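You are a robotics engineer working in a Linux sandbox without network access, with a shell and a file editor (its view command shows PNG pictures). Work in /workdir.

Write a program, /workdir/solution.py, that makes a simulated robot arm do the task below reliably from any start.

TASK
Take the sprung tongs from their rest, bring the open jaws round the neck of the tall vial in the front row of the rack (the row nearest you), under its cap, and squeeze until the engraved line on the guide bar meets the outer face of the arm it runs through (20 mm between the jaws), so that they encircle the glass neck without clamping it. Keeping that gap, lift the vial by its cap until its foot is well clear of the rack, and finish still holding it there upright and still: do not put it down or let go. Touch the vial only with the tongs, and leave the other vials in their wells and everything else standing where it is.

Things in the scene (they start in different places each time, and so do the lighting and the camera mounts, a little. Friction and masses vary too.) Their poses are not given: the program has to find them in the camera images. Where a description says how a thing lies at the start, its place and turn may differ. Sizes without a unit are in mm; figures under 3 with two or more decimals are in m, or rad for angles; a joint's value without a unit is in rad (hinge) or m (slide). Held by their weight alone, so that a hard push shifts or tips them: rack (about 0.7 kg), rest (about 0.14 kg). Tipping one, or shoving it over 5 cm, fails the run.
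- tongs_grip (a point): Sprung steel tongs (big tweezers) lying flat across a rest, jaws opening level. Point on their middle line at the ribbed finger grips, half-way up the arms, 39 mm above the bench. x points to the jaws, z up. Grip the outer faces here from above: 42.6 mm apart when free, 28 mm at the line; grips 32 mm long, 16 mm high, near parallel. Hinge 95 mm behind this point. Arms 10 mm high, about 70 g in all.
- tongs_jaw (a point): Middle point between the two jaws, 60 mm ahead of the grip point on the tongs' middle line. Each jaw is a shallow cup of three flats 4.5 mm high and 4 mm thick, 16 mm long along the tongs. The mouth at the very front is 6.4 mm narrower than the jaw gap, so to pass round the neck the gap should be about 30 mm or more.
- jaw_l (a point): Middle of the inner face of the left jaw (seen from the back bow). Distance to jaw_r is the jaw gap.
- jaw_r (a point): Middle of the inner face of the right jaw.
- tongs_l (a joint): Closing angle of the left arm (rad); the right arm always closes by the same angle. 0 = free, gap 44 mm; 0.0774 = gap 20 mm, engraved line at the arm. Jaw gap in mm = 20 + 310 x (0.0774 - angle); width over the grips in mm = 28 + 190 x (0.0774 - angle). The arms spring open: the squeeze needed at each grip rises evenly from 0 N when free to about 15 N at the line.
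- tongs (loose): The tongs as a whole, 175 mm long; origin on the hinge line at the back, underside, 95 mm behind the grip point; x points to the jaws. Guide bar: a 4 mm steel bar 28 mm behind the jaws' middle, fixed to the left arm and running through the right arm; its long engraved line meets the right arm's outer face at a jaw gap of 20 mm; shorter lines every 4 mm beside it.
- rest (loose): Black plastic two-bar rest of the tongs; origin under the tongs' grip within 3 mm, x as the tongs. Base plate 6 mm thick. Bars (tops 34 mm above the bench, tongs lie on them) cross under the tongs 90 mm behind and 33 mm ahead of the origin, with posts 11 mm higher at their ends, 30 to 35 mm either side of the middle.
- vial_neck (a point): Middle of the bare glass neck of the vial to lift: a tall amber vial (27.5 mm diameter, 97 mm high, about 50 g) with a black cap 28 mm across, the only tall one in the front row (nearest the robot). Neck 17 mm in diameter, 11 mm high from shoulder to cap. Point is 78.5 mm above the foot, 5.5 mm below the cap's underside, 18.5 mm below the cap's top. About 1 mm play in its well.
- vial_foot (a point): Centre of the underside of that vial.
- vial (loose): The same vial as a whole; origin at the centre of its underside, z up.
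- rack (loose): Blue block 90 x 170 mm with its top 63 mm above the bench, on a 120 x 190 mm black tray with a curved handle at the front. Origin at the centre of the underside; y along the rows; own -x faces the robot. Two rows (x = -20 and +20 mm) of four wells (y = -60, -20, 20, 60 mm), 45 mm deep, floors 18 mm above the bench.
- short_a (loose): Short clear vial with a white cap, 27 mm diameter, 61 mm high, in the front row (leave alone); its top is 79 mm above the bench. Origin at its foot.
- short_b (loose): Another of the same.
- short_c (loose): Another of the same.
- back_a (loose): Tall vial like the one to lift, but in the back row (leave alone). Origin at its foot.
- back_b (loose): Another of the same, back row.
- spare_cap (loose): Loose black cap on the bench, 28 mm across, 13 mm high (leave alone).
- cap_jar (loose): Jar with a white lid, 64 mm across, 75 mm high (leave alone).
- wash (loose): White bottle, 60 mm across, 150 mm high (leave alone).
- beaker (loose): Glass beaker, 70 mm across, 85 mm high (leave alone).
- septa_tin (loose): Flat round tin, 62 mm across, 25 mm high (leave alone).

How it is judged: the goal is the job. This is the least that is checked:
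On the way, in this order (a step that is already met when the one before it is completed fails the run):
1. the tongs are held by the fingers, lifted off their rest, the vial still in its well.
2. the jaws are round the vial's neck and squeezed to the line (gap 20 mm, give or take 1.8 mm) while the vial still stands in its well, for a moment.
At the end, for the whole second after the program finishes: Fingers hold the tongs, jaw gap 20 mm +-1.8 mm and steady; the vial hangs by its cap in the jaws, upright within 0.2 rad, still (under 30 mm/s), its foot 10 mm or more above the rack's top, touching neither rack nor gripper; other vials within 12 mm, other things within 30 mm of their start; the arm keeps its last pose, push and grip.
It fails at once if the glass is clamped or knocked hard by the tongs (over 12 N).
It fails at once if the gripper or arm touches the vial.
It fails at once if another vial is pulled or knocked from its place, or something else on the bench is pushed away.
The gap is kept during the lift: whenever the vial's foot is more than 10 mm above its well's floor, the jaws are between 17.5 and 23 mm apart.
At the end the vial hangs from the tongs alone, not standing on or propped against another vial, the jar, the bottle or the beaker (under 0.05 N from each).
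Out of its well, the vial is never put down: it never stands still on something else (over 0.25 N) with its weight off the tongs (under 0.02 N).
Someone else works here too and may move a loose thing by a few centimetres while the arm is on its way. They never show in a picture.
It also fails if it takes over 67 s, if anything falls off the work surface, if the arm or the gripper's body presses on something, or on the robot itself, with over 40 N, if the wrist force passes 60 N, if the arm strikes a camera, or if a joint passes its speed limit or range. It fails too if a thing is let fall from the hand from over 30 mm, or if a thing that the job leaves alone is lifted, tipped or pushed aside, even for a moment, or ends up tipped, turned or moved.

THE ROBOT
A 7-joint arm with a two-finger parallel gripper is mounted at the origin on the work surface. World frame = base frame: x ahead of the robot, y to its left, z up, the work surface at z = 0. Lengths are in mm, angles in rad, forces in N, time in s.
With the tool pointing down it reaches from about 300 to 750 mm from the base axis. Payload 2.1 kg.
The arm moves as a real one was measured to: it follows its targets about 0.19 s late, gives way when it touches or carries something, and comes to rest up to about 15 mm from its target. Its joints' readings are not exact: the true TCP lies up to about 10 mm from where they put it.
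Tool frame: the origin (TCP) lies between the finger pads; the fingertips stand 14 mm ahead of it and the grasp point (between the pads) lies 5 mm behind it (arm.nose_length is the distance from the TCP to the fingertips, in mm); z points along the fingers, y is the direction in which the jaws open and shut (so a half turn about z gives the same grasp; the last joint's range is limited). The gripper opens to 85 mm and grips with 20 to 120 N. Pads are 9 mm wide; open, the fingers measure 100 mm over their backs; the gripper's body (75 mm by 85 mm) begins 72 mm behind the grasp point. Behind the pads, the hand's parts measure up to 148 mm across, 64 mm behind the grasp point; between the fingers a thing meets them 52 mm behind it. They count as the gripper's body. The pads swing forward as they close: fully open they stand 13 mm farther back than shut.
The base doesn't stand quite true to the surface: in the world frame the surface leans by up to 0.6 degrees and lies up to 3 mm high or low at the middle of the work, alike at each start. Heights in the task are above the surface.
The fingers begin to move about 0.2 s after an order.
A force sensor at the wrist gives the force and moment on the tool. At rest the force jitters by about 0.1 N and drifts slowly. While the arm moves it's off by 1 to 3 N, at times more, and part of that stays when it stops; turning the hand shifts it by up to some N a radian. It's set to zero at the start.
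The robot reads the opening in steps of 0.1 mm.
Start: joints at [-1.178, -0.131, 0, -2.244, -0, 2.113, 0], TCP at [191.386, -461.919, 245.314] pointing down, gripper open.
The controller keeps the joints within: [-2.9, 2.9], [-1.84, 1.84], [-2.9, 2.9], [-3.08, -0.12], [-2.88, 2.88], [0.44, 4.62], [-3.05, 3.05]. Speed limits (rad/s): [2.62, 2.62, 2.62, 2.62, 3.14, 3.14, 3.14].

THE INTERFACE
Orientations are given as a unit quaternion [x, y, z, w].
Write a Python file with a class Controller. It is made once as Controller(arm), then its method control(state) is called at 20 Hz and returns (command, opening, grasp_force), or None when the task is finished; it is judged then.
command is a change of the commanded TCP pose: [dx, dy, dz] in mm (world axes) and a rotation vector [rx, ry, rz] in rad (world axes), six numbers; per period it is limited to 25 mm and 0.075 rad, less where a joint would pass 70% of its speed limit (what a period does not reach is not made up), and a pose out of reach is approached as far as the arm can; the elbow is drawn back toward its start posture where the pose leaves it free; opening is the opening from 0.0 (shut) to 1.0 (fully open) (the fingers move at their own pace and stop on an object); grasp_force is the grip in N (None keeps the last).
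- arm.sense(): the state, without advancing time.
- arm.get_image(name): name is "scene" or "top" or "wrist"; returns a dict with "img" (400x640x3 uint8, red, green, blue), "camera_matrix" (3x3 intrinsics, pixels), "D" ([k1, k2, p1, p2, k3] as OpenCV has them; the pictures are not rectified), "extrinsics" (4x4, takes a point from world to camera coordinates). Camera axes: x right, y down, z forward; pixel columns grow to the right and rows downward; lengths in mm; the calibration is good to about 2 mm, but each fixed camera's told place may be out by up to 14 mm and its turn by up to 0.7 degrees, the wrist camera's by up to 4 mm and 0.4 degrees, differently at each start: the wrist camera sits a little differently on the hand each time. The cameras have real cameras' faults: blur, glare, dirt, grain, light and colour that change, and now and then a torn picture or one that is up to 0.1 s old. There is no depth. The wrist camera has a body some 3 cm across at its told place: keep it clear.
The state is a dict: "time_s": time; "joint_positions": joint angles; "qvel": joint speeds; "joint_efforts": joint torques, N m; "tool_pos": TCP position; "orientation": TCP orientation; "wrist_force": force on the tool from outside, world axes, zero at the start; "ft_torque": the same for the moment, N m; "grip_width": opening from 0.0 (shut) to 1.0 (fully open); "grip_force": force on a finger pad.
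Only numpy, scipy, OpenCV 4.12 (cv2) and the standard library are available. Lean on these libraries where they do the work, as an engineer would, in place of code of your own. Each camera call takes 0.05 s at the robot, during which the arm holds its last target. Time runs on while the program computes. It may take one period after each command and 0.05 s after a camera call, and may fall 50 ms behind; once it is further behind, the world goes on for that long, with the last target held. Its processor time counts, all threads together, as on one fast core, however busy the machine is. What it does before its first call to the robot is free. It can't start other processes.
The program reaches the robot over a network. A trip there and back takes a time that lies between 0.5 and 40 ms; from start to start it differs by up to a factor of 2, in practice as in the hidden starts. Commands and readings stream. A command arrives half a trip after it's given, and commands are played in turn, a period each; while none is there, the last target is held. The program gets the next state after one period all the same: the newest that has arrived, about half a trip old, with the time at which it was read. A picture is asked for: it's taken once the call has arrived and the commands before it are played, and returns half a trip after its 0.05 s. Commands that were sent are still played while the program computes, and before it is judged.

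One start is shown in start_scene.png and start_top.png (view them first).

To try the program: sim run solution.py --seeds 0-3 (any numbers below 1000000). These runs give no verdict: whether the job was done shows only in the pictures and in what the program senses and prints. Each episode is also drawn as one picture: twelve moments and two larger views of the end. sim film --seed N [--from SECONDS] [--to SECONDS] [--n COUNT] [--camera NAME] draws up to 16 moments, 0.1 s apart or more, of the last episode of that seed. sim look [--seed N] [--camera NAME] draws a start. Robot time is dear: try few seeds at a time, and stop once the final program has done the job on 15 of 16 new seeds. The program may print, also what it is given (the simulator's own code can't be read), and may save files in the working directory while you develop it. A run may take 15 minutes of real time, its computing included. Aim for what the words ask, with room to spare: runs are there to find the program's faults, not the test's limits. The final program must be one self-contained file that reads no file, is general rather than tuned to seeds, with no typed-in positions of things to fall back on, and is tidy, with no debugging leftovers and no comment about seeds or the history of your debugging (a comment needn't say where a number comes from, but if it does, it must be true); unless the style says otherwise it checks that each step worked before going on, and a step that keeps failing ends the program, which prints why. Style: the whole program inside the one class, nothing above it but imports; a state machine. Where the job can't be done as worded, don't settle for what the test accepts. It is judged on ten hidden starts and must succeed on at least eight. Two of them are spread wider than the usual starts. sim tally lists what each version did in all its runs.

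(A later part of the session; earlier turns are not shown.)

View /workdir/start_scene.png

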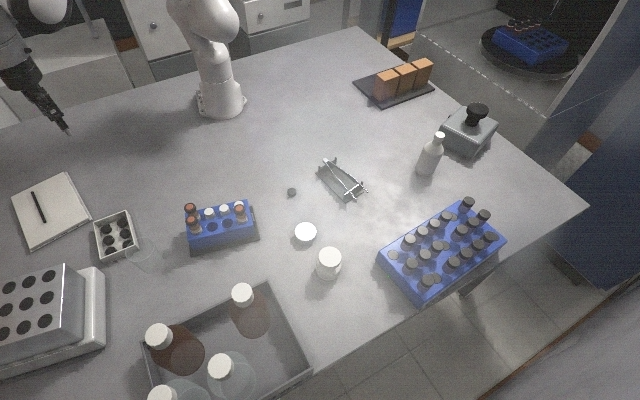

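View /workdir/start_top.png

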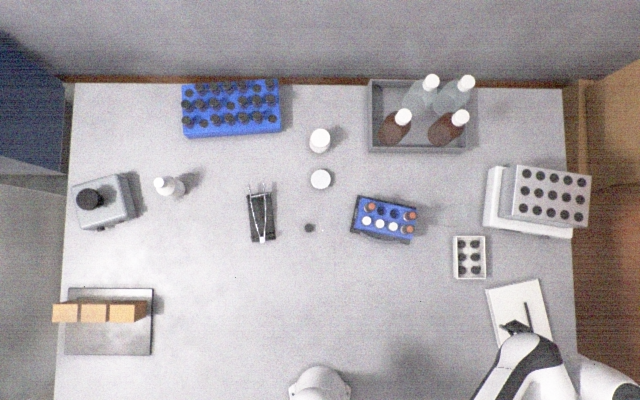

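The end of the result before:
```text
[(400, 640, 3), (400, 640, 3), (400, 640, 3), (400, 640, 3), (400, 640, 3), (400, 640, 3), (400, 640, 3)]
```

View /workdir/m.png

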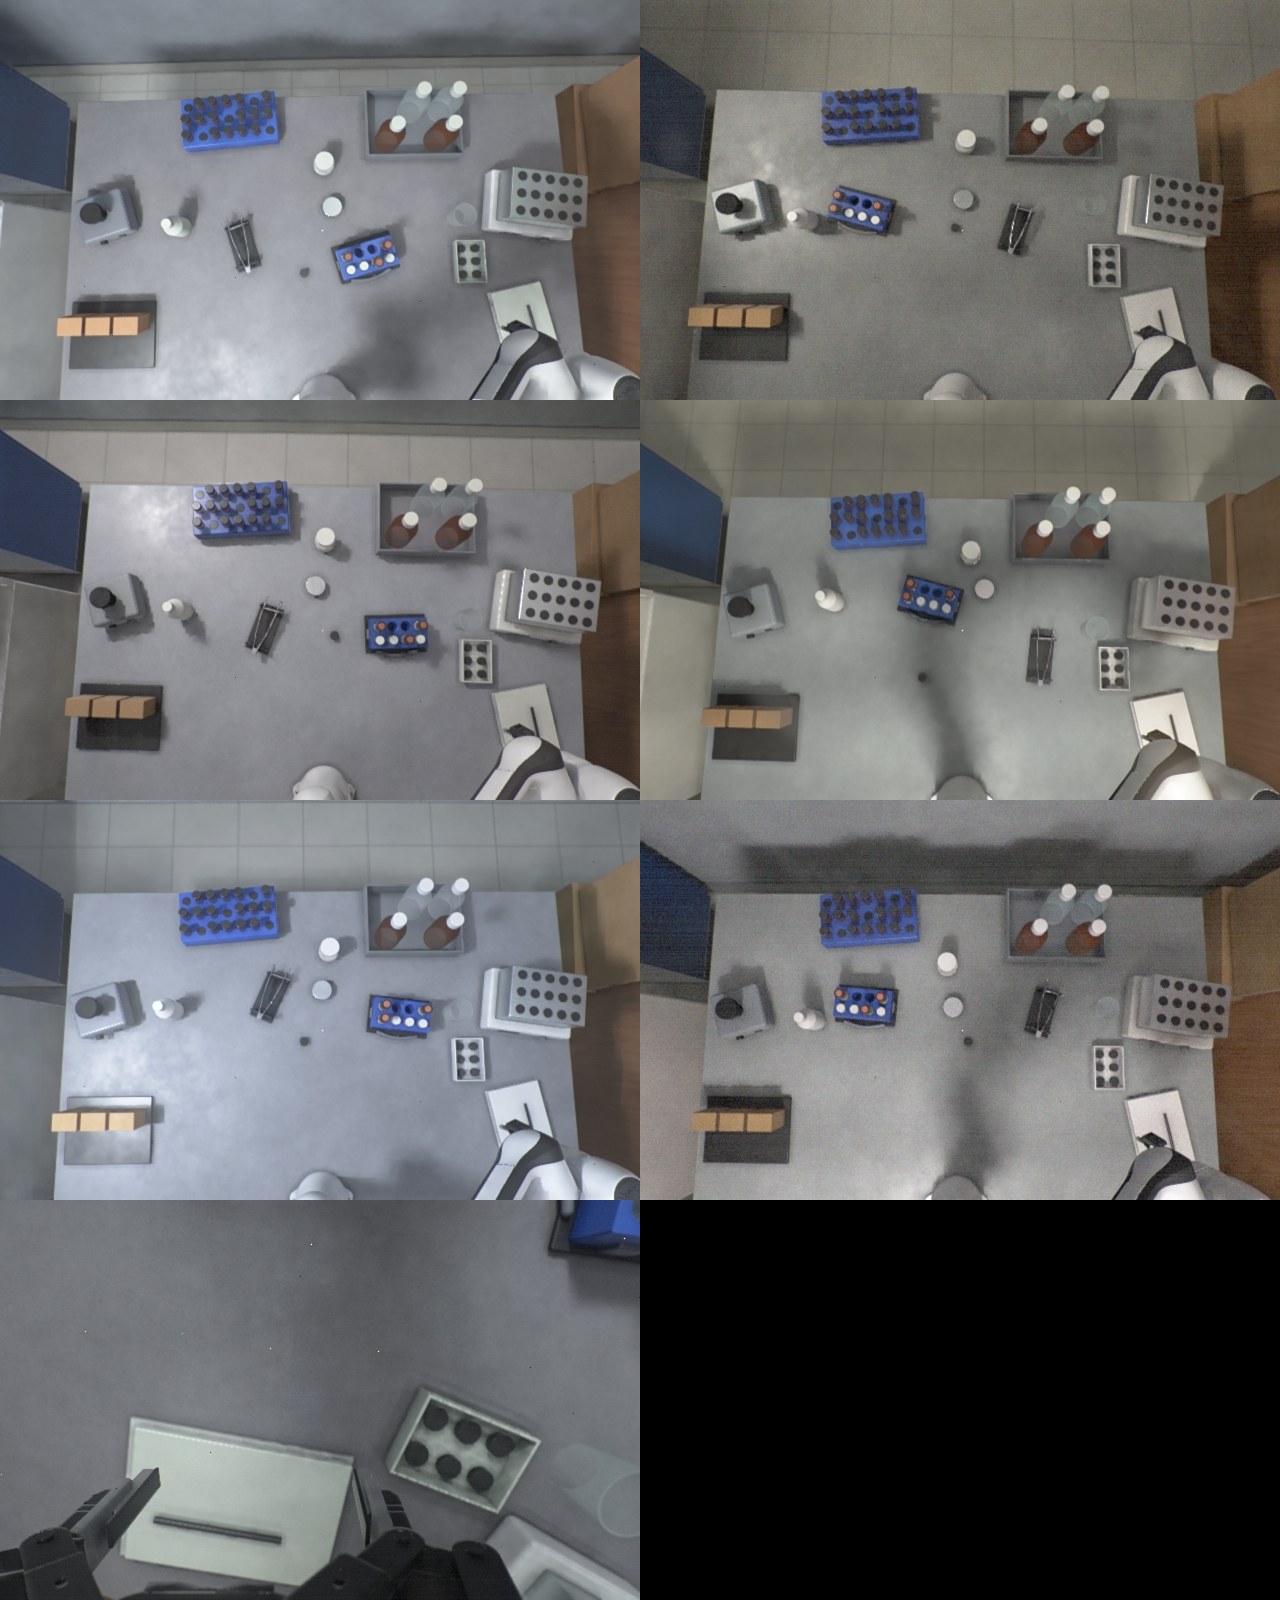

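```bash
cd /workdir; mkdir -p d; cat > p0.py <<'E'
import numpy as np, pickle, time
from scipy.spatial.transform import Rotation as R
np.set_printoptions(precision=3,suppress=True)
class Controller:
    def __init__(s,arm):
        s.arm=arm
        print([a for a in dir(arm) if not a.startswith('_')], arm.nose_length)
    def control(s,st):
        print(st)
        o={}
        for n in ('top','scene','wrist'):
            im=s.arm.get_image(n); o[n]=im
            print(n,im.keys(),im['camera_matrix'],im['D'],np.linalg.inv(im['extrinsics']),sep='\n')
        T=np.eye(4);T[:3,:3]=R.from_quat(st['orientation']).as_matrix();T[:3,3]=st['tool_pos']
        print(T);print(np.linalg.inv(T)@np.linalg.inv(im['extrinsics']))
        pickle.dump(o,open('d/p0_%d.pkl'%(time.time()*1000),'wb'))
        return None
E
sim run p0.py --seeds 1-2; ls d pics
```

```text
seed 1: ran (1.46 s)
  peaks (forces smoothed over 0.04 s; joint_speed as a share of its limit): {'wrist_N': 0.06, 'joint_speed': 0.0}
  printed:
    ['IKError', 'get_image', 'nose_length', 'sense'] 14.0
    {'time_s': 0.0, 'joint_positions': array([-1.178, -0.132,  0.   , -2.247,  0.   ,  2.112, -0.   ]), 'qvel': array([-0.002, -0.   ,  0.003,  0.002,  0.002,  0.002,  0.003]), 'joint_efforts': array([ -0.049, -26.699,  -0.121,  23.58 ,   0.719,   2.514,   0.06 ]), 'tool_pos': array([ 190.856, -460.639,  244.05 ]), 'orientation': array([ 0.831, -0.556, -0.001, -0.001]), 'wrist_force': array([0., 0., 0.]), 'ft_torque': array([ 0.005, -0.011,  0.003]), 'grip_force': 0.0, 'grip_width': 0.9997072599531617}
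    top
    dict_keys(['img', 'camera_matrix', 'D', 'extrinsics'])
    [[393.66   0.   311.07]
     [  0.   392.64 201.75]
     [  0.     0.     1.  ]]
    [-0.051  0.054 -0.     0.001 -0.017]
    [[  -0.02    -0.99     0.137  416.455]
     [  -1.       0.02     0.003   40.917]
     [  -0.006   -0.137   -0.991 1231.886]
     [   0.       0.       0.       1.   ]]
    scene
    dict_keys(['img', 'camera_matrix', 'D', 'extrinsics'])
    [[325.38   0.   300.79]
     [  0.   324.04 206.64]
     [  0.     0.     1.  ]]
    [ 0.023 -0.038  0.     0.     0.   ]
    [[   0.546    0.662   -0.514 1022.223]
     [   0.838   -0.424    0.343 -253.956]
     [   0.009   -0.618   -0.786  750.883]
     [   0.       0.       0.       1.   ]]
    wrist
    dict_keys(['img', 'camera_matrix', 'D', 'extrinsics'])
    [[392.96   0.   312.03]
     [  0.   391.87 202.01]
     [  0.     0.     1.  ]]
    [-0.051  0.055 -0.001  0.    -0.018]
    [[   0.924    0.368    0.104  181.22 ]
     [   0.383   -0.89    -0.248 -381.137]
     [   0.001    0.269   -0.963  402.566]
     [   0.       0.       0.       1.   ]]
    [[   0.383   -0.924   -0.001  190.856]
     [  -0.924   -0.383    0.003 -460.639]
     [  -0.003   -0.      -1.     244.05 ]
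     [   0.       0.       0.       1.   ]]
    [[   0.       0.962    0.272  -77.606]
     [  -1.       0.001   -0.001  -21.529]
     [  -0.001   -0.272    0.962 -158.286]
     [   0.       0.       0.       1.   ]]
seed 2: ran (1.47 s)
  peaks (forces smoothed over 0.04 s; joint_speed as a share of its limit): {'wrist_N': 0.06, 'joint_speed': 0.0}
  printed:
    ['IKError', 'get_image', 'nose_length', 'sense'] 14.0
    {'time_s': 0.0, 'joint_positions': array([-1.178, -0.132,  0.   , -2.247, -0.   ,  2.112,  0.   ]), 'qvel': array([ 0.002,  0.001,  0.002, -0.002,  0.001,  0.001,  0.002]), 'joint_efforts': array([ -0.056, -26.737,  -0.183,  23.531,   0.694,   2.501,   0.016]), 'tool_pos': array([ 190.859, -460.64 ,  244.051]), 'orientation': array([ 0.831, -0.556, -0.001, -0.001]), 'wrist_force': array([0., 0., 0.]), 'ft_torque': array([ 0.001,  0.006, -0.003]), 'grip_force': 0.0, 'grip_width': 0.9997072599531617}
    top
    dict_keys(['img', 'camera_matrix', 'D', 'extrinsics'])
    [[393.66   0.   311.07]
     [  0.   392.64 201.75]
     [  0.     0.     1.  ]]
    [-0.051  0.054 -0.     0.001 -0.017]
    [[   0.013   -0.991    0.136  434.87 ]
     [  -1.      -0.017   -0.026   54.088]
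     [   0.028   -0.135   -0.99  1246.131]
     [   0.       0.       0.       1.   ]]
    scene
    dict_keys(['img', 'camera_matrix', 'D', 'extrinsics'])
    [[325.38   0.   300.79]
     [  0.   324.04 206.64]
     [  0.     0.     1.  ]]
    [ 0.023 -0.038  0.     0.     0.   ]
    [[   0.496    0.699   -0.515 1032.667]
     [   0.868   -0.406    0.286 -222.208]
     [  -0.009   -0.589   -0.808  774.685]
     [   0.       0.       0.       1.   ]]
    wrist
    dict_keys(['img', 'camera_matrix', 'D', 'extrinsics'])
    [[392.96   0.   312.03]
     [  0.   391.87 202.01]
     [  0.     0.     1.  ]]
    [-0.051  0.055 -0.001  0.    -0.018]
    [[   0.924    0.368    0.104  181.222]
     [   0.383   -0.89    -0.248 -381.139]
     [   0.001    0.269   -0.963  402.569]
     [   0.       0.       0.       1.   ]]
    [[   0.383   -0.924   -0.001  190.859]
     [  -0.924   -0.383    0.003 -460.64 ]
     [  -0.003    0.      -1.     244.051]
     [   0.       0.       0.       1.   ]]
    [[   0.       0.962    0.272  -77.604]
     [  -1.       0.001   -0.001  -21.528]
     [  -0.001   -0.272    0.962 -158.288]
     [   0.       0.       0.       1.   ]]
2 run
d:
p0_1799224169026.pkl
p0_1799224169279.pkl

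pics:
look_1.png
look_2.png
look_3.png
look_4.png
look_5.png
look_6.png
look_7.png
```

```bash
cd /workdir; cat > u.py <<'E'
import numpy as np,cv2,pickle,glob
np.set_printoptions(precision=3,suppress=True,linewidth=160)
def proj(im,P):
    E=im['extrinsics'];P=np.asarray(P,float)
    c=P.reshape(-1,3)@E[:3,:3].T+E[:3,3]
    x,y=c[:,0]/c[:,2],c[:,1]/c[:,2];k1,k2,p1,p2,k3=im['D'];r=x*x+y*y;f=1+r*(k1+r*(k2+r*k3));K=im['camera_matrix']
    return np.stack([K[0,0]*(x*f+2*p1*x*y+p2*(r+2*x*x))+K[0,2],K[1,1]*(y*f+p1*(r+2*y*y)+2*p2*x*y)+K[1,2]],-1).reshape(P.shape[:-1]+(2,))
def ortho(im,c,yaw,z,xr,yr,res):
    xs=np.arange(xr[1],xr[0],-res);ys=np.arange(yr[1],yr[0],-res)
    X,Y=np.meshgrid(xs,ys,indexing='ij');C,S=np.cos(yaw),np.sin(yaw)
    uv=proj(im,np.stack([c[0]+C*X-S*Y,c[1]+S*X+C*Y,X*0+z],-1)).astype(np.float32)
    return cv2.remap(im['img'],uv,None,cv2.INTER_CUBIC)
def save(n,a): cv2.imwrite(n,np.ascontiguousarray(a[...,::-1]) if a.ndim==3 else a)
E
python3 -c "
from u import *
save('m.png',np.vstack([ortho(pickle.load(open(f,'rb'))['top'],(0,0),0,20,(300,800),(-500,500),1) for f in sorted(glob.glob('d/p0*'))]))"
```

View /workdir/m.png

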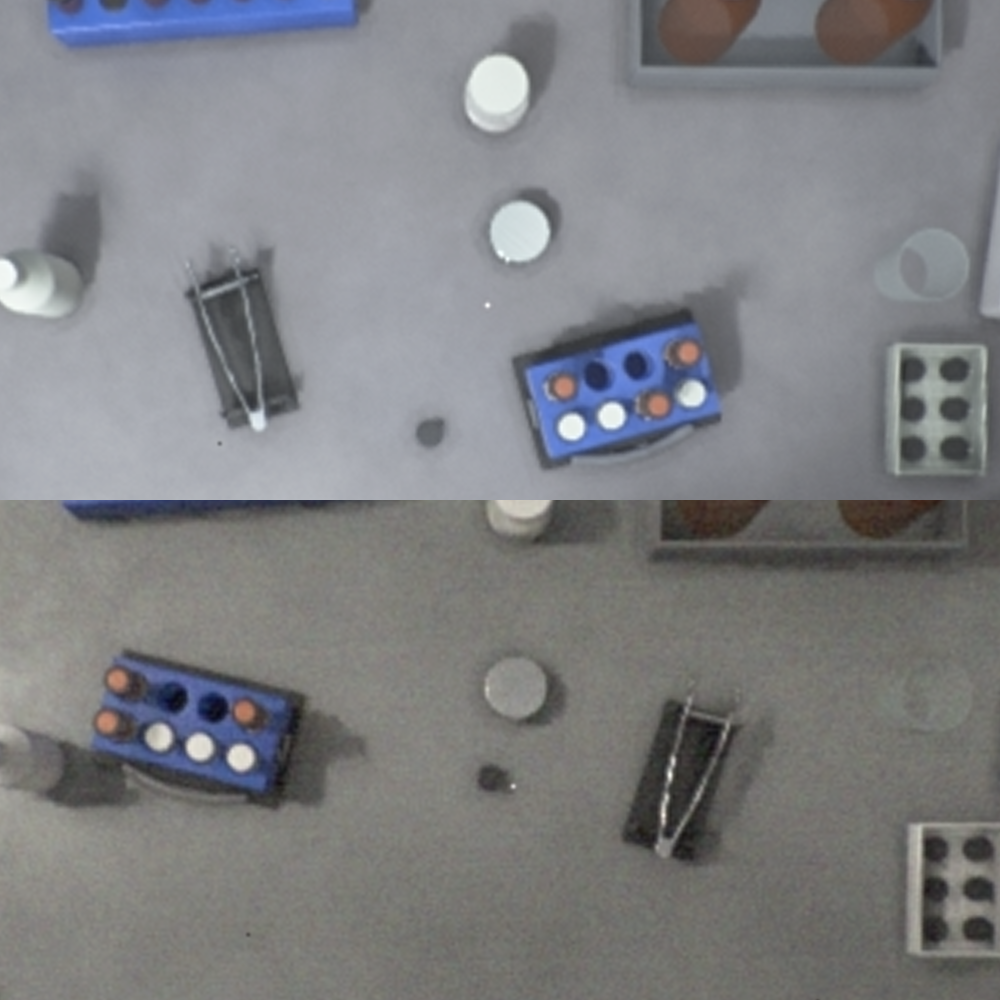

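```bash
cd /workdir; cat > coarse.py <<'E'
from u import *
def best_box(feat,size,rim,res,cx,cy):
    best=(-1e9,)
    n=int(np.hypot(*size)/2+rim)//res+1
    X,Y=np.meshgrid(-np.arange(-n,n+1)*res,-np.arange(-n,n+1)*res,indexing='ij')
    for yaw in np.arange(-0.9,0.91,0.06):
        c,s=np.cos(yaw),np.sin(yaw)
        d=np.maximum(abs(c*X+s*Y)-size[0]/2,abs(-s*X+c*Y)-size[1]/2)
        a=(d<0);b=(d>0)&(d<rim)
        k=(a/a.sum()-b/b.sum()).astype(np.float32)
        r=cv2.filter2D(feat,-1,k,borderType=cv2.BORDER_REPLICATE)
        _,m,_,(j,i)=cv2.minMaxLoc(r)
        if m>best[0]: best=(m,cx-i*res,cy-j*res,yaw)
    return best
def coarse(im):
    o=ortho(im,(0,0),0,63,(300,760),(-440,440),4).astype(np.float32)
    blue=np.clip((o[...,2]-o[...,0])/(o[...,2]+o[...,0]+10)*3,0,1)
    rack=best_box(blue,(90,170),24,4,760,440)
    o=ortho(im,(0,0),0,10,(300,760),(-440,440),4).astype(np.float32)
    g=cv2.erode(o.max(2),np.ones((3,3)))
    dark=np.clip(1-g/cv2.medianBlur(o.max(2).astype(np.uint8),61),0,.5)*2
    cv2.circle(dark,(int((440-rack[2])/4),int((760-rack[1])/4)),28,0,-1)
    rest=best_box(dark,(150,78),20,4,760,440)
    return rack,rest
if __name__=='__main__':
  for f in sorted(glob.glob('d/p0*')): print(np.array(coarse(pickle.load(open(f,'rb'))['top'])))
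  im=pickle.load(open(f,'rb'))['top']
  for f in ['start_top.png']+[f'pics/look_{i}.png' for i in range(1,7)]:
    im['img']=cv2.imread(f)[...,::-1].copy();print(np.array(coarse(im)).ravel())
E
python3 coarse.py
cat > p1.py <<'E'
import numpy as np, pickle, time, sys
sys.path.insert(0,'/workdir')
from scipy.spatial.transform import Rotation as R
E
sed -n '2,$p' u.py >> p1.py; sed -n '2,/return rack,rest/p' coarse.py >> p1.py
cat >> p1.py <<'E'
class Controller:
    def __init__(s,arm):
        s.arm=arm;s.g=s.run();s.op=1.;s.log=[];s.ims=[]
    def control(s,st):
        s.st=st
        c=next(s.g,None)
        if c is None:
            pickle.dump((s.log,s.ims),open('d/p1_%d.pkl'%(time.time()*1000),'wb'));return None
        s.log.append((st,s.p.copy(),s.psi,s.op))
        return c,s.op,40.
    def move(s,p,psi,v=250,w=1.2):
        p0,a0=s.p.copy(),s.psi;p=np.array(p,float)
        n=int(max(np.linalg.norm(p-p0)/v*1.5,abs(psi-a0)/w*1.5,.3)*20)
        for i in range(1,n+1):
            u=i/n;u=u*u*(3-2*u);q=p0+u*(p-p0);a=a0+u*(psi-a0)
            c=np.r_[q-s.p,0,0,a-s.psi];s.p,s.psi=q,a
            yield c
    def wait(s,t):
        for i in range(int(t*20)): yield np.zeros(6)
    def snap(s,tag):
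        yield from s.wait(.7)
        st=s.st;M=R.from_quat(st['orientation']).as_matrix()
        print(tag,round(st['time_s'],1),s.p,st['tool_pos']-s.p,(R.from_euler('xyz',[np.pi,0,s.psi])*R.from_matrix(M).inv()).as_rotvec(),st['joint_positions'],st['wrist_force'],st['grip_width']*85,st['grip_force'])
        s.ims.append((tag,s.arm.get_image('wrist'),st))
    def run(s):
        s.p=s.st['tool_pos'].copy();s.psi=-1.178
        top=s.arm.get_image('top');s.ims.append(('top',top,s.st))
        rack,rest=coarse(top);print(rack,rest)
        yaw=rest[3];d=np.array([np.cos(yaw),np.sin(yaw)]);g=np.array(rest[1:3])+28*d
        q1=np.arctan2(g[1],g[0]);psi=yaw+(np.pi if q1>yaw else -np.pi)
        yield from s.move([*g,230],psi)
        yield from s.snap('t230')
        yield from s.move([*(g-40*d),130],psi)
        yield from s.snap('t130')
        yield from s.move([*(g-40*d),80],psi)
        yield from s.snap('t80b')
        yield from s.move([*g,80],psi)
        yield from s.snap('t80')
        yield from s.move([*g,200],psi)
        # towards the last joint's limit
        for a in (.3,.2,.1,0,-.1):
            yield from s.move([*g,200],q1+np.sign(psi)*(np.pi-a))
            yield from s.snap('lim%.1f'%a)
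            if abs(s.st['joint_positions'][6])>3.0: break
        g=np.array(rack[1:3])-[80,0];q1=np.arctan2(g[1],g[0]);psi=q1+np.sign(psi)*(np.pi-.3)
        yield from s.move([*g,200],psi)
        yield from s.snap('r200')
        yield from s.move([*g,150],psi)
        yield from s.snap('r150')
E
sim run p1.py --seeds 1-2
```

```text
[[   0.471  412.    -116.       0.3  ]
 [   0.624  456.     260.       0.36 ]]
[[   0.463  568.     292.      -0.24 ]
 [   0.598  516.    -176.      -0.3  ]]
[   0.392  552.    -196.      -0.12     0.592  552.     180.       0.18 ]
[   0.439  432.    -144.       0.36     0.619  464.     232.       0.36 ]
[   0.463  568.     292.      -0.24     0.598  516.    -176.      -0.3  ]
[   0.439  504.    -232.      -0.       0.591  520.     172.      -0.3  ]
[   0.45   608.      88.      -0.24     0.669  452.    -260.      -0.12 ]
[   0.357  560.    -244.      -0.       0.605  612.     156.      -0.36 ]
[   0.475  588.     288.      -0.       0.626  576.    -264.      -0.24 ]
seed 1: stopped at 0.05 s: the program stopped with an error, or used up its computing time (0.05 s)
  peaks (forces smoothed over 0.04 s; joint_speed as a share of its limit): {'wrist_N': 0.04, 'joint_speed': 0.0}
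  printed:
    Traceback (most recent call last):
      File "/workdir/p1.py", line 44, in control
        c=next(s.g,None)
      File "/workdir/p1.py", line 66, in run
        rack,rest=coarse(top);print(rack,rest)
                  ~~~~~~^^^^^
      File "/workdir/p1.py", line 30, in coarse
        o=ortho(im,(0,0),0,63,(300,760),(-440,440),4).astype(np.float32)
          ~~~~~^^^^^^^^^^^^^^^^^^^^^^^^^^^^^^^^^^^^^^
      File "/workdir/p1.py", line 14, in ortho
        return cv2.remap(im['img'],uv,None,cv2.INTER_CUBIC)
               ^^^
    NameError: name 'cv2' is not defined
seed 2: stopped at 0.06 s: the program stopped with an error, or used up its computing time (0.06 s)
  peaks (forces smoothed over 0.04 s; joint_speed as a share of its limit): {'wrist_N': 0.04, 'joint_speed': 0.0}
  printed:
    Traceback (most recent call last):
      File "/workdir/p1.py", line 44, in control
        c=next(s.g,None)
      File "/workdir/p1.py", line 66, in run
        rack,rest=coarse(top);print(rack,rest)
                  ~~~~~~^^^^^
      File "/workdir/p1.py", line 30, in coarse
        o=ortho(im,(0,0),0,63,(300,760),(-440,440),4).astype(np.float32)
          ~~~~~^^^^^^^^^^^^^^^^^^^^^^^^^^^^^^^^^^^^^^
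      File "/workdir/p1.py", line 14, in ortho
        return cv2.remap(im['img'],uv,None,cv2.INTER_CUBIC)
               ^^^
    NameError: name 'cv2' is not defined
2 run
```

```bash
cd /workdir; sed -i '1s/$/, cv2/' p1.py; sim run p1.py --seeds 1-2
```

```text
seed 1: ran (19.55 s, 0.06 s of it while the program computed)
  peaks (forces smoothed over 0.04 s; joint_speed as a share of its limit): {'wrist_N': 1.83, 'joint_speed': 0.22}
  printed:
    (0.47130316495895386, 412, -116, np.float64(0.2999999999999988)) (0.6243249773979187, 456, 260, np.float64(0.3599999999999989))
    t230 6.6 [482.205 269.864 230.   ] [-2.803 -2.982 -3.659] [-0.013 -0.001  0.02 ] [ 0.353  0.027  0.151 -2.111  0.01   2.143 -2.983] [-3.312  0.612 -0.018] 84.97511709601875 0.0
    t130 8.0 [444.769 255.773 130.   ] [-3.425 -4.489 -5.965] [ 0.001 -0.029  0.007] [ 0.359  0.086  0.154 -2.324  0.001  2.383 -2.983] [-2.781  0.568  0.225] 84.97511709601875 0.0
    t80b 9.0 [444.769 255.773  80.   ] [-5.351 -4.558 -4.264] [ 0.    -0.027 -0.003] [ 0.359  0.18   0.154 -2.353 -0.024  2.507 -2.975] [-3.078  0.568  0.134] 84.97511709601875 0.0
    t80 10.1 [482.205 269.864  80.   ] [-4.2   -0.035 -2.339] [-0.016 -0.001 -0.005] [ 0.359  0.263  0.15  -2.232 -0.04   2.498 -2.971] [-3.14   0.406  0.042] 84.97511709601875 0.0
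    lim0.3 11.8 [482.205 269.864 200.   ] [ 3.56  -3.797 -1.52 ] [ 0.008  0.012 -0.016] [ 0.359  0.073  0.15  -2.129 -0.03   2.208 -2.842] [-2.989  0.661 -0.053] 84.97511709601875 0.0
    lim0.2 12.9 [482.205 269.864 200.   ] [ 3.399 -3.505 -1.52 ] [0.008 0.012 0.011] [ 0.359  0.073  0.15  -2.129 -0.029  2.208 -2.915] [-3.126  0.695  0.341] 84.97511709601875 0.0
    lim0.1 13.9 [482.205 269.864 200.   ] [ 3.34  -3.397 -1.521] [0.008 0.012 0.011] [ 0.359  0.073  0.15  -2.129 -0.029  2.208 -3.015] [-2.815  0.654  0.082] 84.97511709601875 0.0
    r200 17.1 [ 332. -116.  200.] [ 3.681 -0.329 -3.906] [-0.011 -0.006 -0.007] [-0.188 -0.527 -0.154 -2.741 -0.086  2.209 -2.782] [-3.441  2.761  0.126] 84.97511709601875 0.0
    r150 18.2 [ 332. -116.  150.] [-5.978  0.595 -2.907] [-0.002 -0.023 -0.003] [-0.219 -0.446 -0.129 -2.82  -0.086  2.354 -2.782] [-3.121  2.664  0.451] 84.97511709601875 0.0
seed 2: ran (18.02 s)
  peaks (forces smoothed over 0.04 s; joint_speed as a share of its limit): {'wrist_N': 1.85, 'joint_speed': 0.65}
  printed:
    (0.46348297595977783, 568, 292, np.float64(-0.24000000000000066)) (0.5976588726043701, 516, -176, np.float64(-0.3000000000000006))
    t230 3.6 [ 542.749 -184.275  230.   ] [-11.286  -7.566  -4.777] [ 0.011 -0.006 -0.055] [-0.229  0.081 -0.115 -2.044 -0.004  2.122  3.045] [-1.186 -0.4    0.018] 84.97511709601875 0.0
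    t130 4.9 [ 504.536 -172.454  130.   ] [-11.427  -6.558  -6.992] [ 0.002 -0.031 -0.051] [-0.229  0.132 -0.115 -2.264  0.003  2.367  3.045] [-1.168 -0.054  0.238] 84.97511709601875 0.0
    t80b 6.0 [ 504.536 -172.454   80.   ] [-13.31   -6.289  -5.37 ] [ 0.002 -0.029 -0.038] [-0.228  0.222 -0.115 -2.292  0.021  2.487  3.045] [-1.437 -0.191  0.25 ] 84.97511709601875 0.0
    t80 7.0 [ 542.749 -184.275   80.   ] [-10.732  -8.203  -3.341] [ 0.015 -0.001 -0.034] [-0.228  0.305 -0.115 -2.167  0.033  2.474  3.044] [-1.294 -0.166  0.054] 84.97511709601875 0.0
    lim0.3 8.8 [ 542.749 -184.275  200.   ] [-4.108 -3.74  -2.62 ] [-0.003  0.005 -0.025] [-0.164  0.125 -0.179 -2.065  0.033  2.192  2.783] [-1.102 -0.558 -0.031] 84.97511709601875 0.0
    lim0.2 9.9 [ 542.749 -184.275  200.   ] [-4.537 -4.818 -2.827] [-0.006  0.006 -0.05 ] [-0.184  0.125 -0.161 -2.065  0.033  2.192  2.856] [-1.484 -0.322  0.064] 84.97511709601875 0.0
    lim0.1 10.9 [ 542.749 -184.275  200.   ] [-4.565 -4.875 -2.849] [-0.006  0.006 -0.051] [-0.186  0.125 -0.159 -2.065  0.033  2.192  2.955] [-1.284 -0.405 -0.044] 84.97511709601875 0.0
    lim0.0 12.0 [ 542.749 -184.275  200.   ] [-6.042 -9.085 -1.983] [ 0.013 -0.    -0.058] [-0.025  0.128 -0.324 -2.066  0.035  2.191  3.043] [-1.332 -0.158  0.163] 84.97511709601875 0.0
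    r200 15.6 [488. 292. 200.] [-11.651  -6.978  -3.983] [-0.009 -0.008 -0.025] [ 0.435  0.086  0.102 -2.117  0.003  2.2    2.811] [-1.033 -0.54   0.171] 84.97511709601875 0.0
    r150 16.7 [488. 292. 150.] [-12.193  -7.22   -6.869] [ 0.003 -0.03  -0.027] [ 0.462  0.175  0.075 -2.142 -0.001  2.289  2.811] [-0.448 -0.488 -0.09 ] 84.97511709601875 0.0
seed 1 drawn, picture: /workdir/pics/film_6_1.png
seed 2 drawn, picture: /workdir/pics/film_6_2.png
2 run
```

```bash
cd /workdir; python3 -c "
from u import *
for k,f in enumerate(sorted(glob.glob('d/p1*'))):
  L,I=pickle.load(open(f,'rb'));D={t:i['img'] for t,i,s in I}
  v=[D[t] for t in ('t230','t130','t80b','t80','r200','r150')]
  save(f'm{k}.png',np.vstack([np.hstack(v[i:i+2]) for i in (0,2,4)]))"
```

View /workdir/m0.png

View /workdir/m1.png

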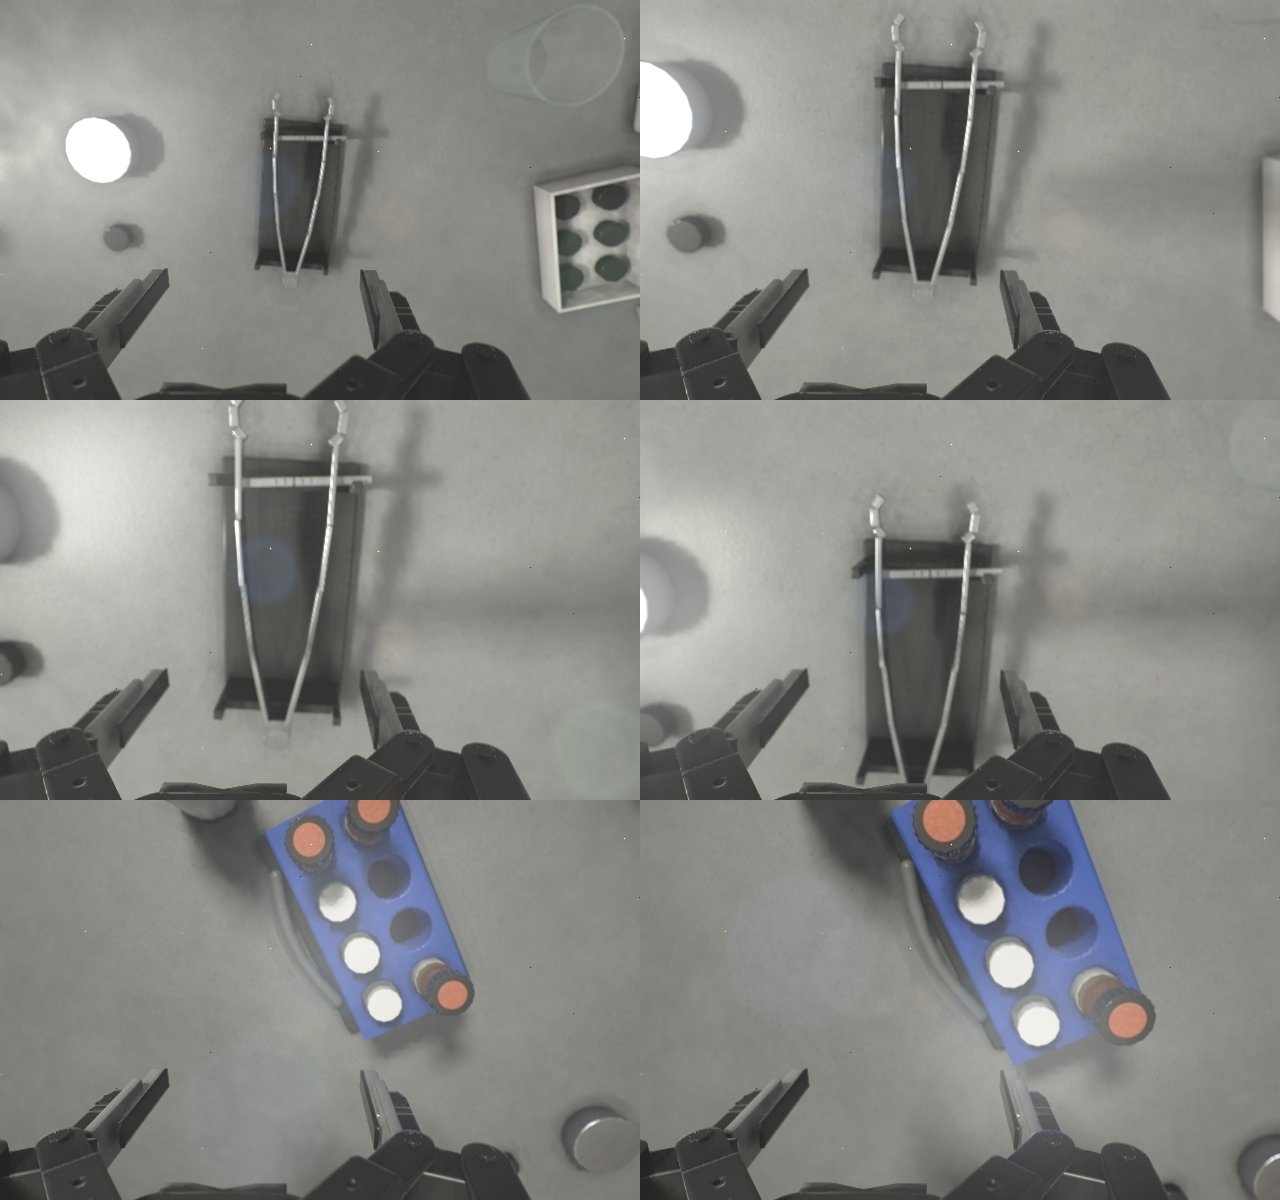

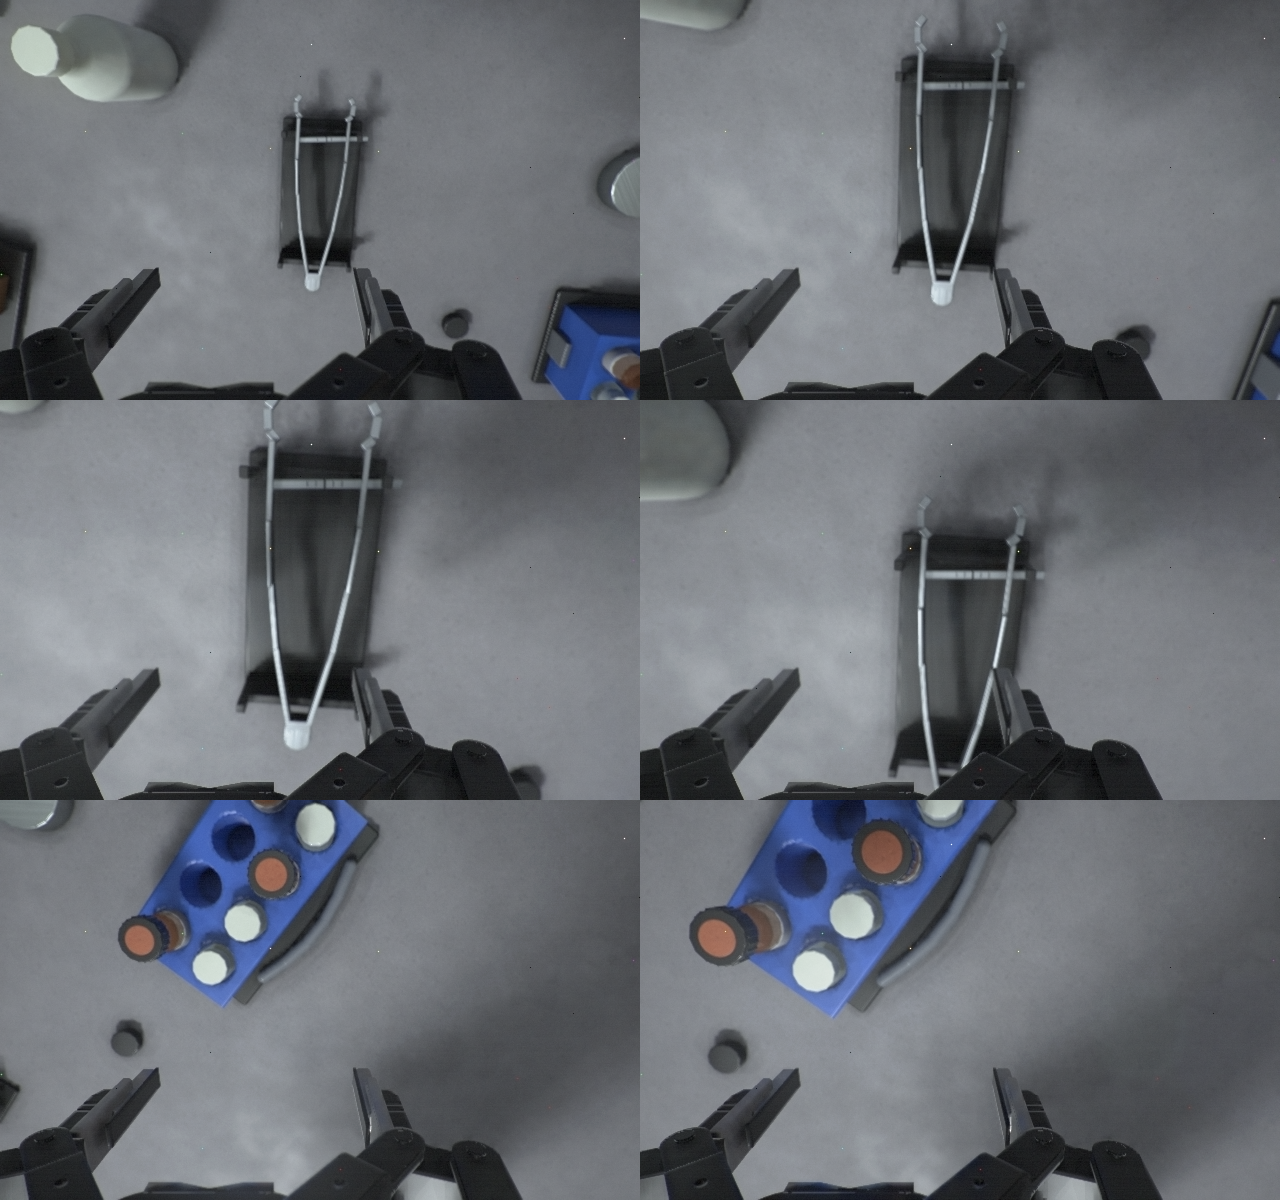

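```bash
cd /workdir; cat >> u.py <<'E'
from scipy.spatial.transform import Rotation as R
DH=[(0,333,0),(0,0,-1),(0,316,1),(82.5,0,1),(-82.5,384,-1),(0,0,1),(88,0,1)]
def frames(q):
    T=np.eye(4);F=[]
    for (a,d,al),t in zip(DH,q):
        al*=np.pi/2;ca,sa,c,s=np.cos(al),np.sin(al),np.cos(t),np.sin(t)
        T=T@np.array([[c,-s,0,a],[s*ca,c*ca,-sa,-d*sa],[s*sa,c*sa,ca,d*ca],[0,0,0,1]]);F.append(T)
    return F
def jac(q,p):
    return np.array([np.r_[np.cross(T[:3,2],p-T[:3,3]),T[:3,2]] for T in frames(q)]).T
def pose(st):
    T=np.eye(4);T[:3,:3]=R.from_quat(st['orientation']).as_matrix();T[:3,3]=st['tool_pos'];return T
def plot(rows,name='m.png',h=150,W=1400):
    out=[]
    for lab,t,ys in rows:
        im=np.full((h,W,3),255,np.uint8);ys=np.atleast_2d(ys);lo,hi=np.nanmin(ys),np.nanmax(ys)+1e-9
        Y=lambda y:(h-8-(y-lo)/(hi-lo)*(h-16))
        for k in range(int(t[0])+1,int(t[-1])+1):
            x=int((k-t[0])/(t[-1]-t[0])*W);cv2.line(im,(x,0),(x,h),(230,)*3);cv2.putText(im,str(k),(x,h-2),0,.3,(90,)*3)
        if lo<0<hi: cv2.line(im,(0,int(Y(0))),(W,int(Y(0))),(170,)*3)
        for y,c in zip(ys,[(0,0,220),(0,150,0),(220,0,0),(0,0,0)]):
            cv2.polylines(im,[np.c_[(t-t[0])/(t[-1]-t[0])*W,Y(y)].astype(np.int32)],False,c)
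        cv2.putText(im,f'{lab} [{lo:.4f},{hi:.4f}]',(2,12),0,.45,(0,0,0));im[-1]=0;out.append(im)
    cv2.imwrite(name,np.vstack(out))
E
cat > a.py <<'E'
from u import *
fs=sorted(glob.glob('d/p1*'))
L,I=pickle.load(open(fs[1],'rb'))
print(np.linalg.inv(frames(L[200][0]['joint_positions'])[-1])@pose(L[200][0]))
t=np.array([l[0]['time_s'] for l in L]);Q=np.array([l[0]['joint_positions'] for l in L]);E=[]
for i,(st,_,_,_) in enumerate(L):
    _,p,psi,_=L[max(i-4,0)]
    e=np.r_[p+[.53,-1.28,1.26]-st['tool_pos'],(R.from_euler('xyz',[np.pi,0,psi])*R.from_quat(st['orientation']).inv()).as_rotvec()]
    E.append(np.linalg.solve(jac(st['joint_positions'],st['tool_pos'])[:,[0,1,3,4,5,6]],e))
E=np.array(E);V=np.gradient(Q,t,axis=0)[:,[0,1,3,4,5,6]]
plot([(f'q{j}',t,[np.clip(E[:,k],-.04,.04),np.clip(V[:,k]/10,-.03,.03)]) for k,j in enumerate([1,2,4,5,6,7])],h=190)
o=[]
for f in fs:
  L,I=pickle.load(open(f,'rb'));D={t:(i,s) for t,i,s in I}
  im,st=D['t130'];T=pose(st)
  print(proj(im,np.array([[x,y,1] for x in(-4.5,4.5) for y in (42.5,-42.5)])@T[:3,:3].T+T[:3,3]))
  o.append(np.vstack([cv2.resize(im['img'][:320,200:420],None,fx=3,fy=3,interpolation=cv2.INTER_CUBIC),np.hstack([cv2.resize(im['img'][255:310,a:a+55],None,fx=6,fy=6,interpolation=cv2.INTER_CUBIC) for a in (125,340)])]))
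save('m1.png',np.hstack(o))
E
python3 a.py
```

View /workdir/m.png

View /workdir/m1.png

View /workdir/pics/film_6_1.png

```text
[[  1.     -0.      0.      0.   ]
 [  0.      1.      0.      0.   ]
 [ -0.     -0.      1.    284.426]
 [  0.      0.      0.      1.   ]]
[[167.347 262.814]
 [359.09  263.025]
 [169.445 281.113]
 [358.404 281.39 ]]
[[167.338 262.822]
 [359.082 263.031]
 [169.436 281.12 ]
 [358.397 281.396]]
```

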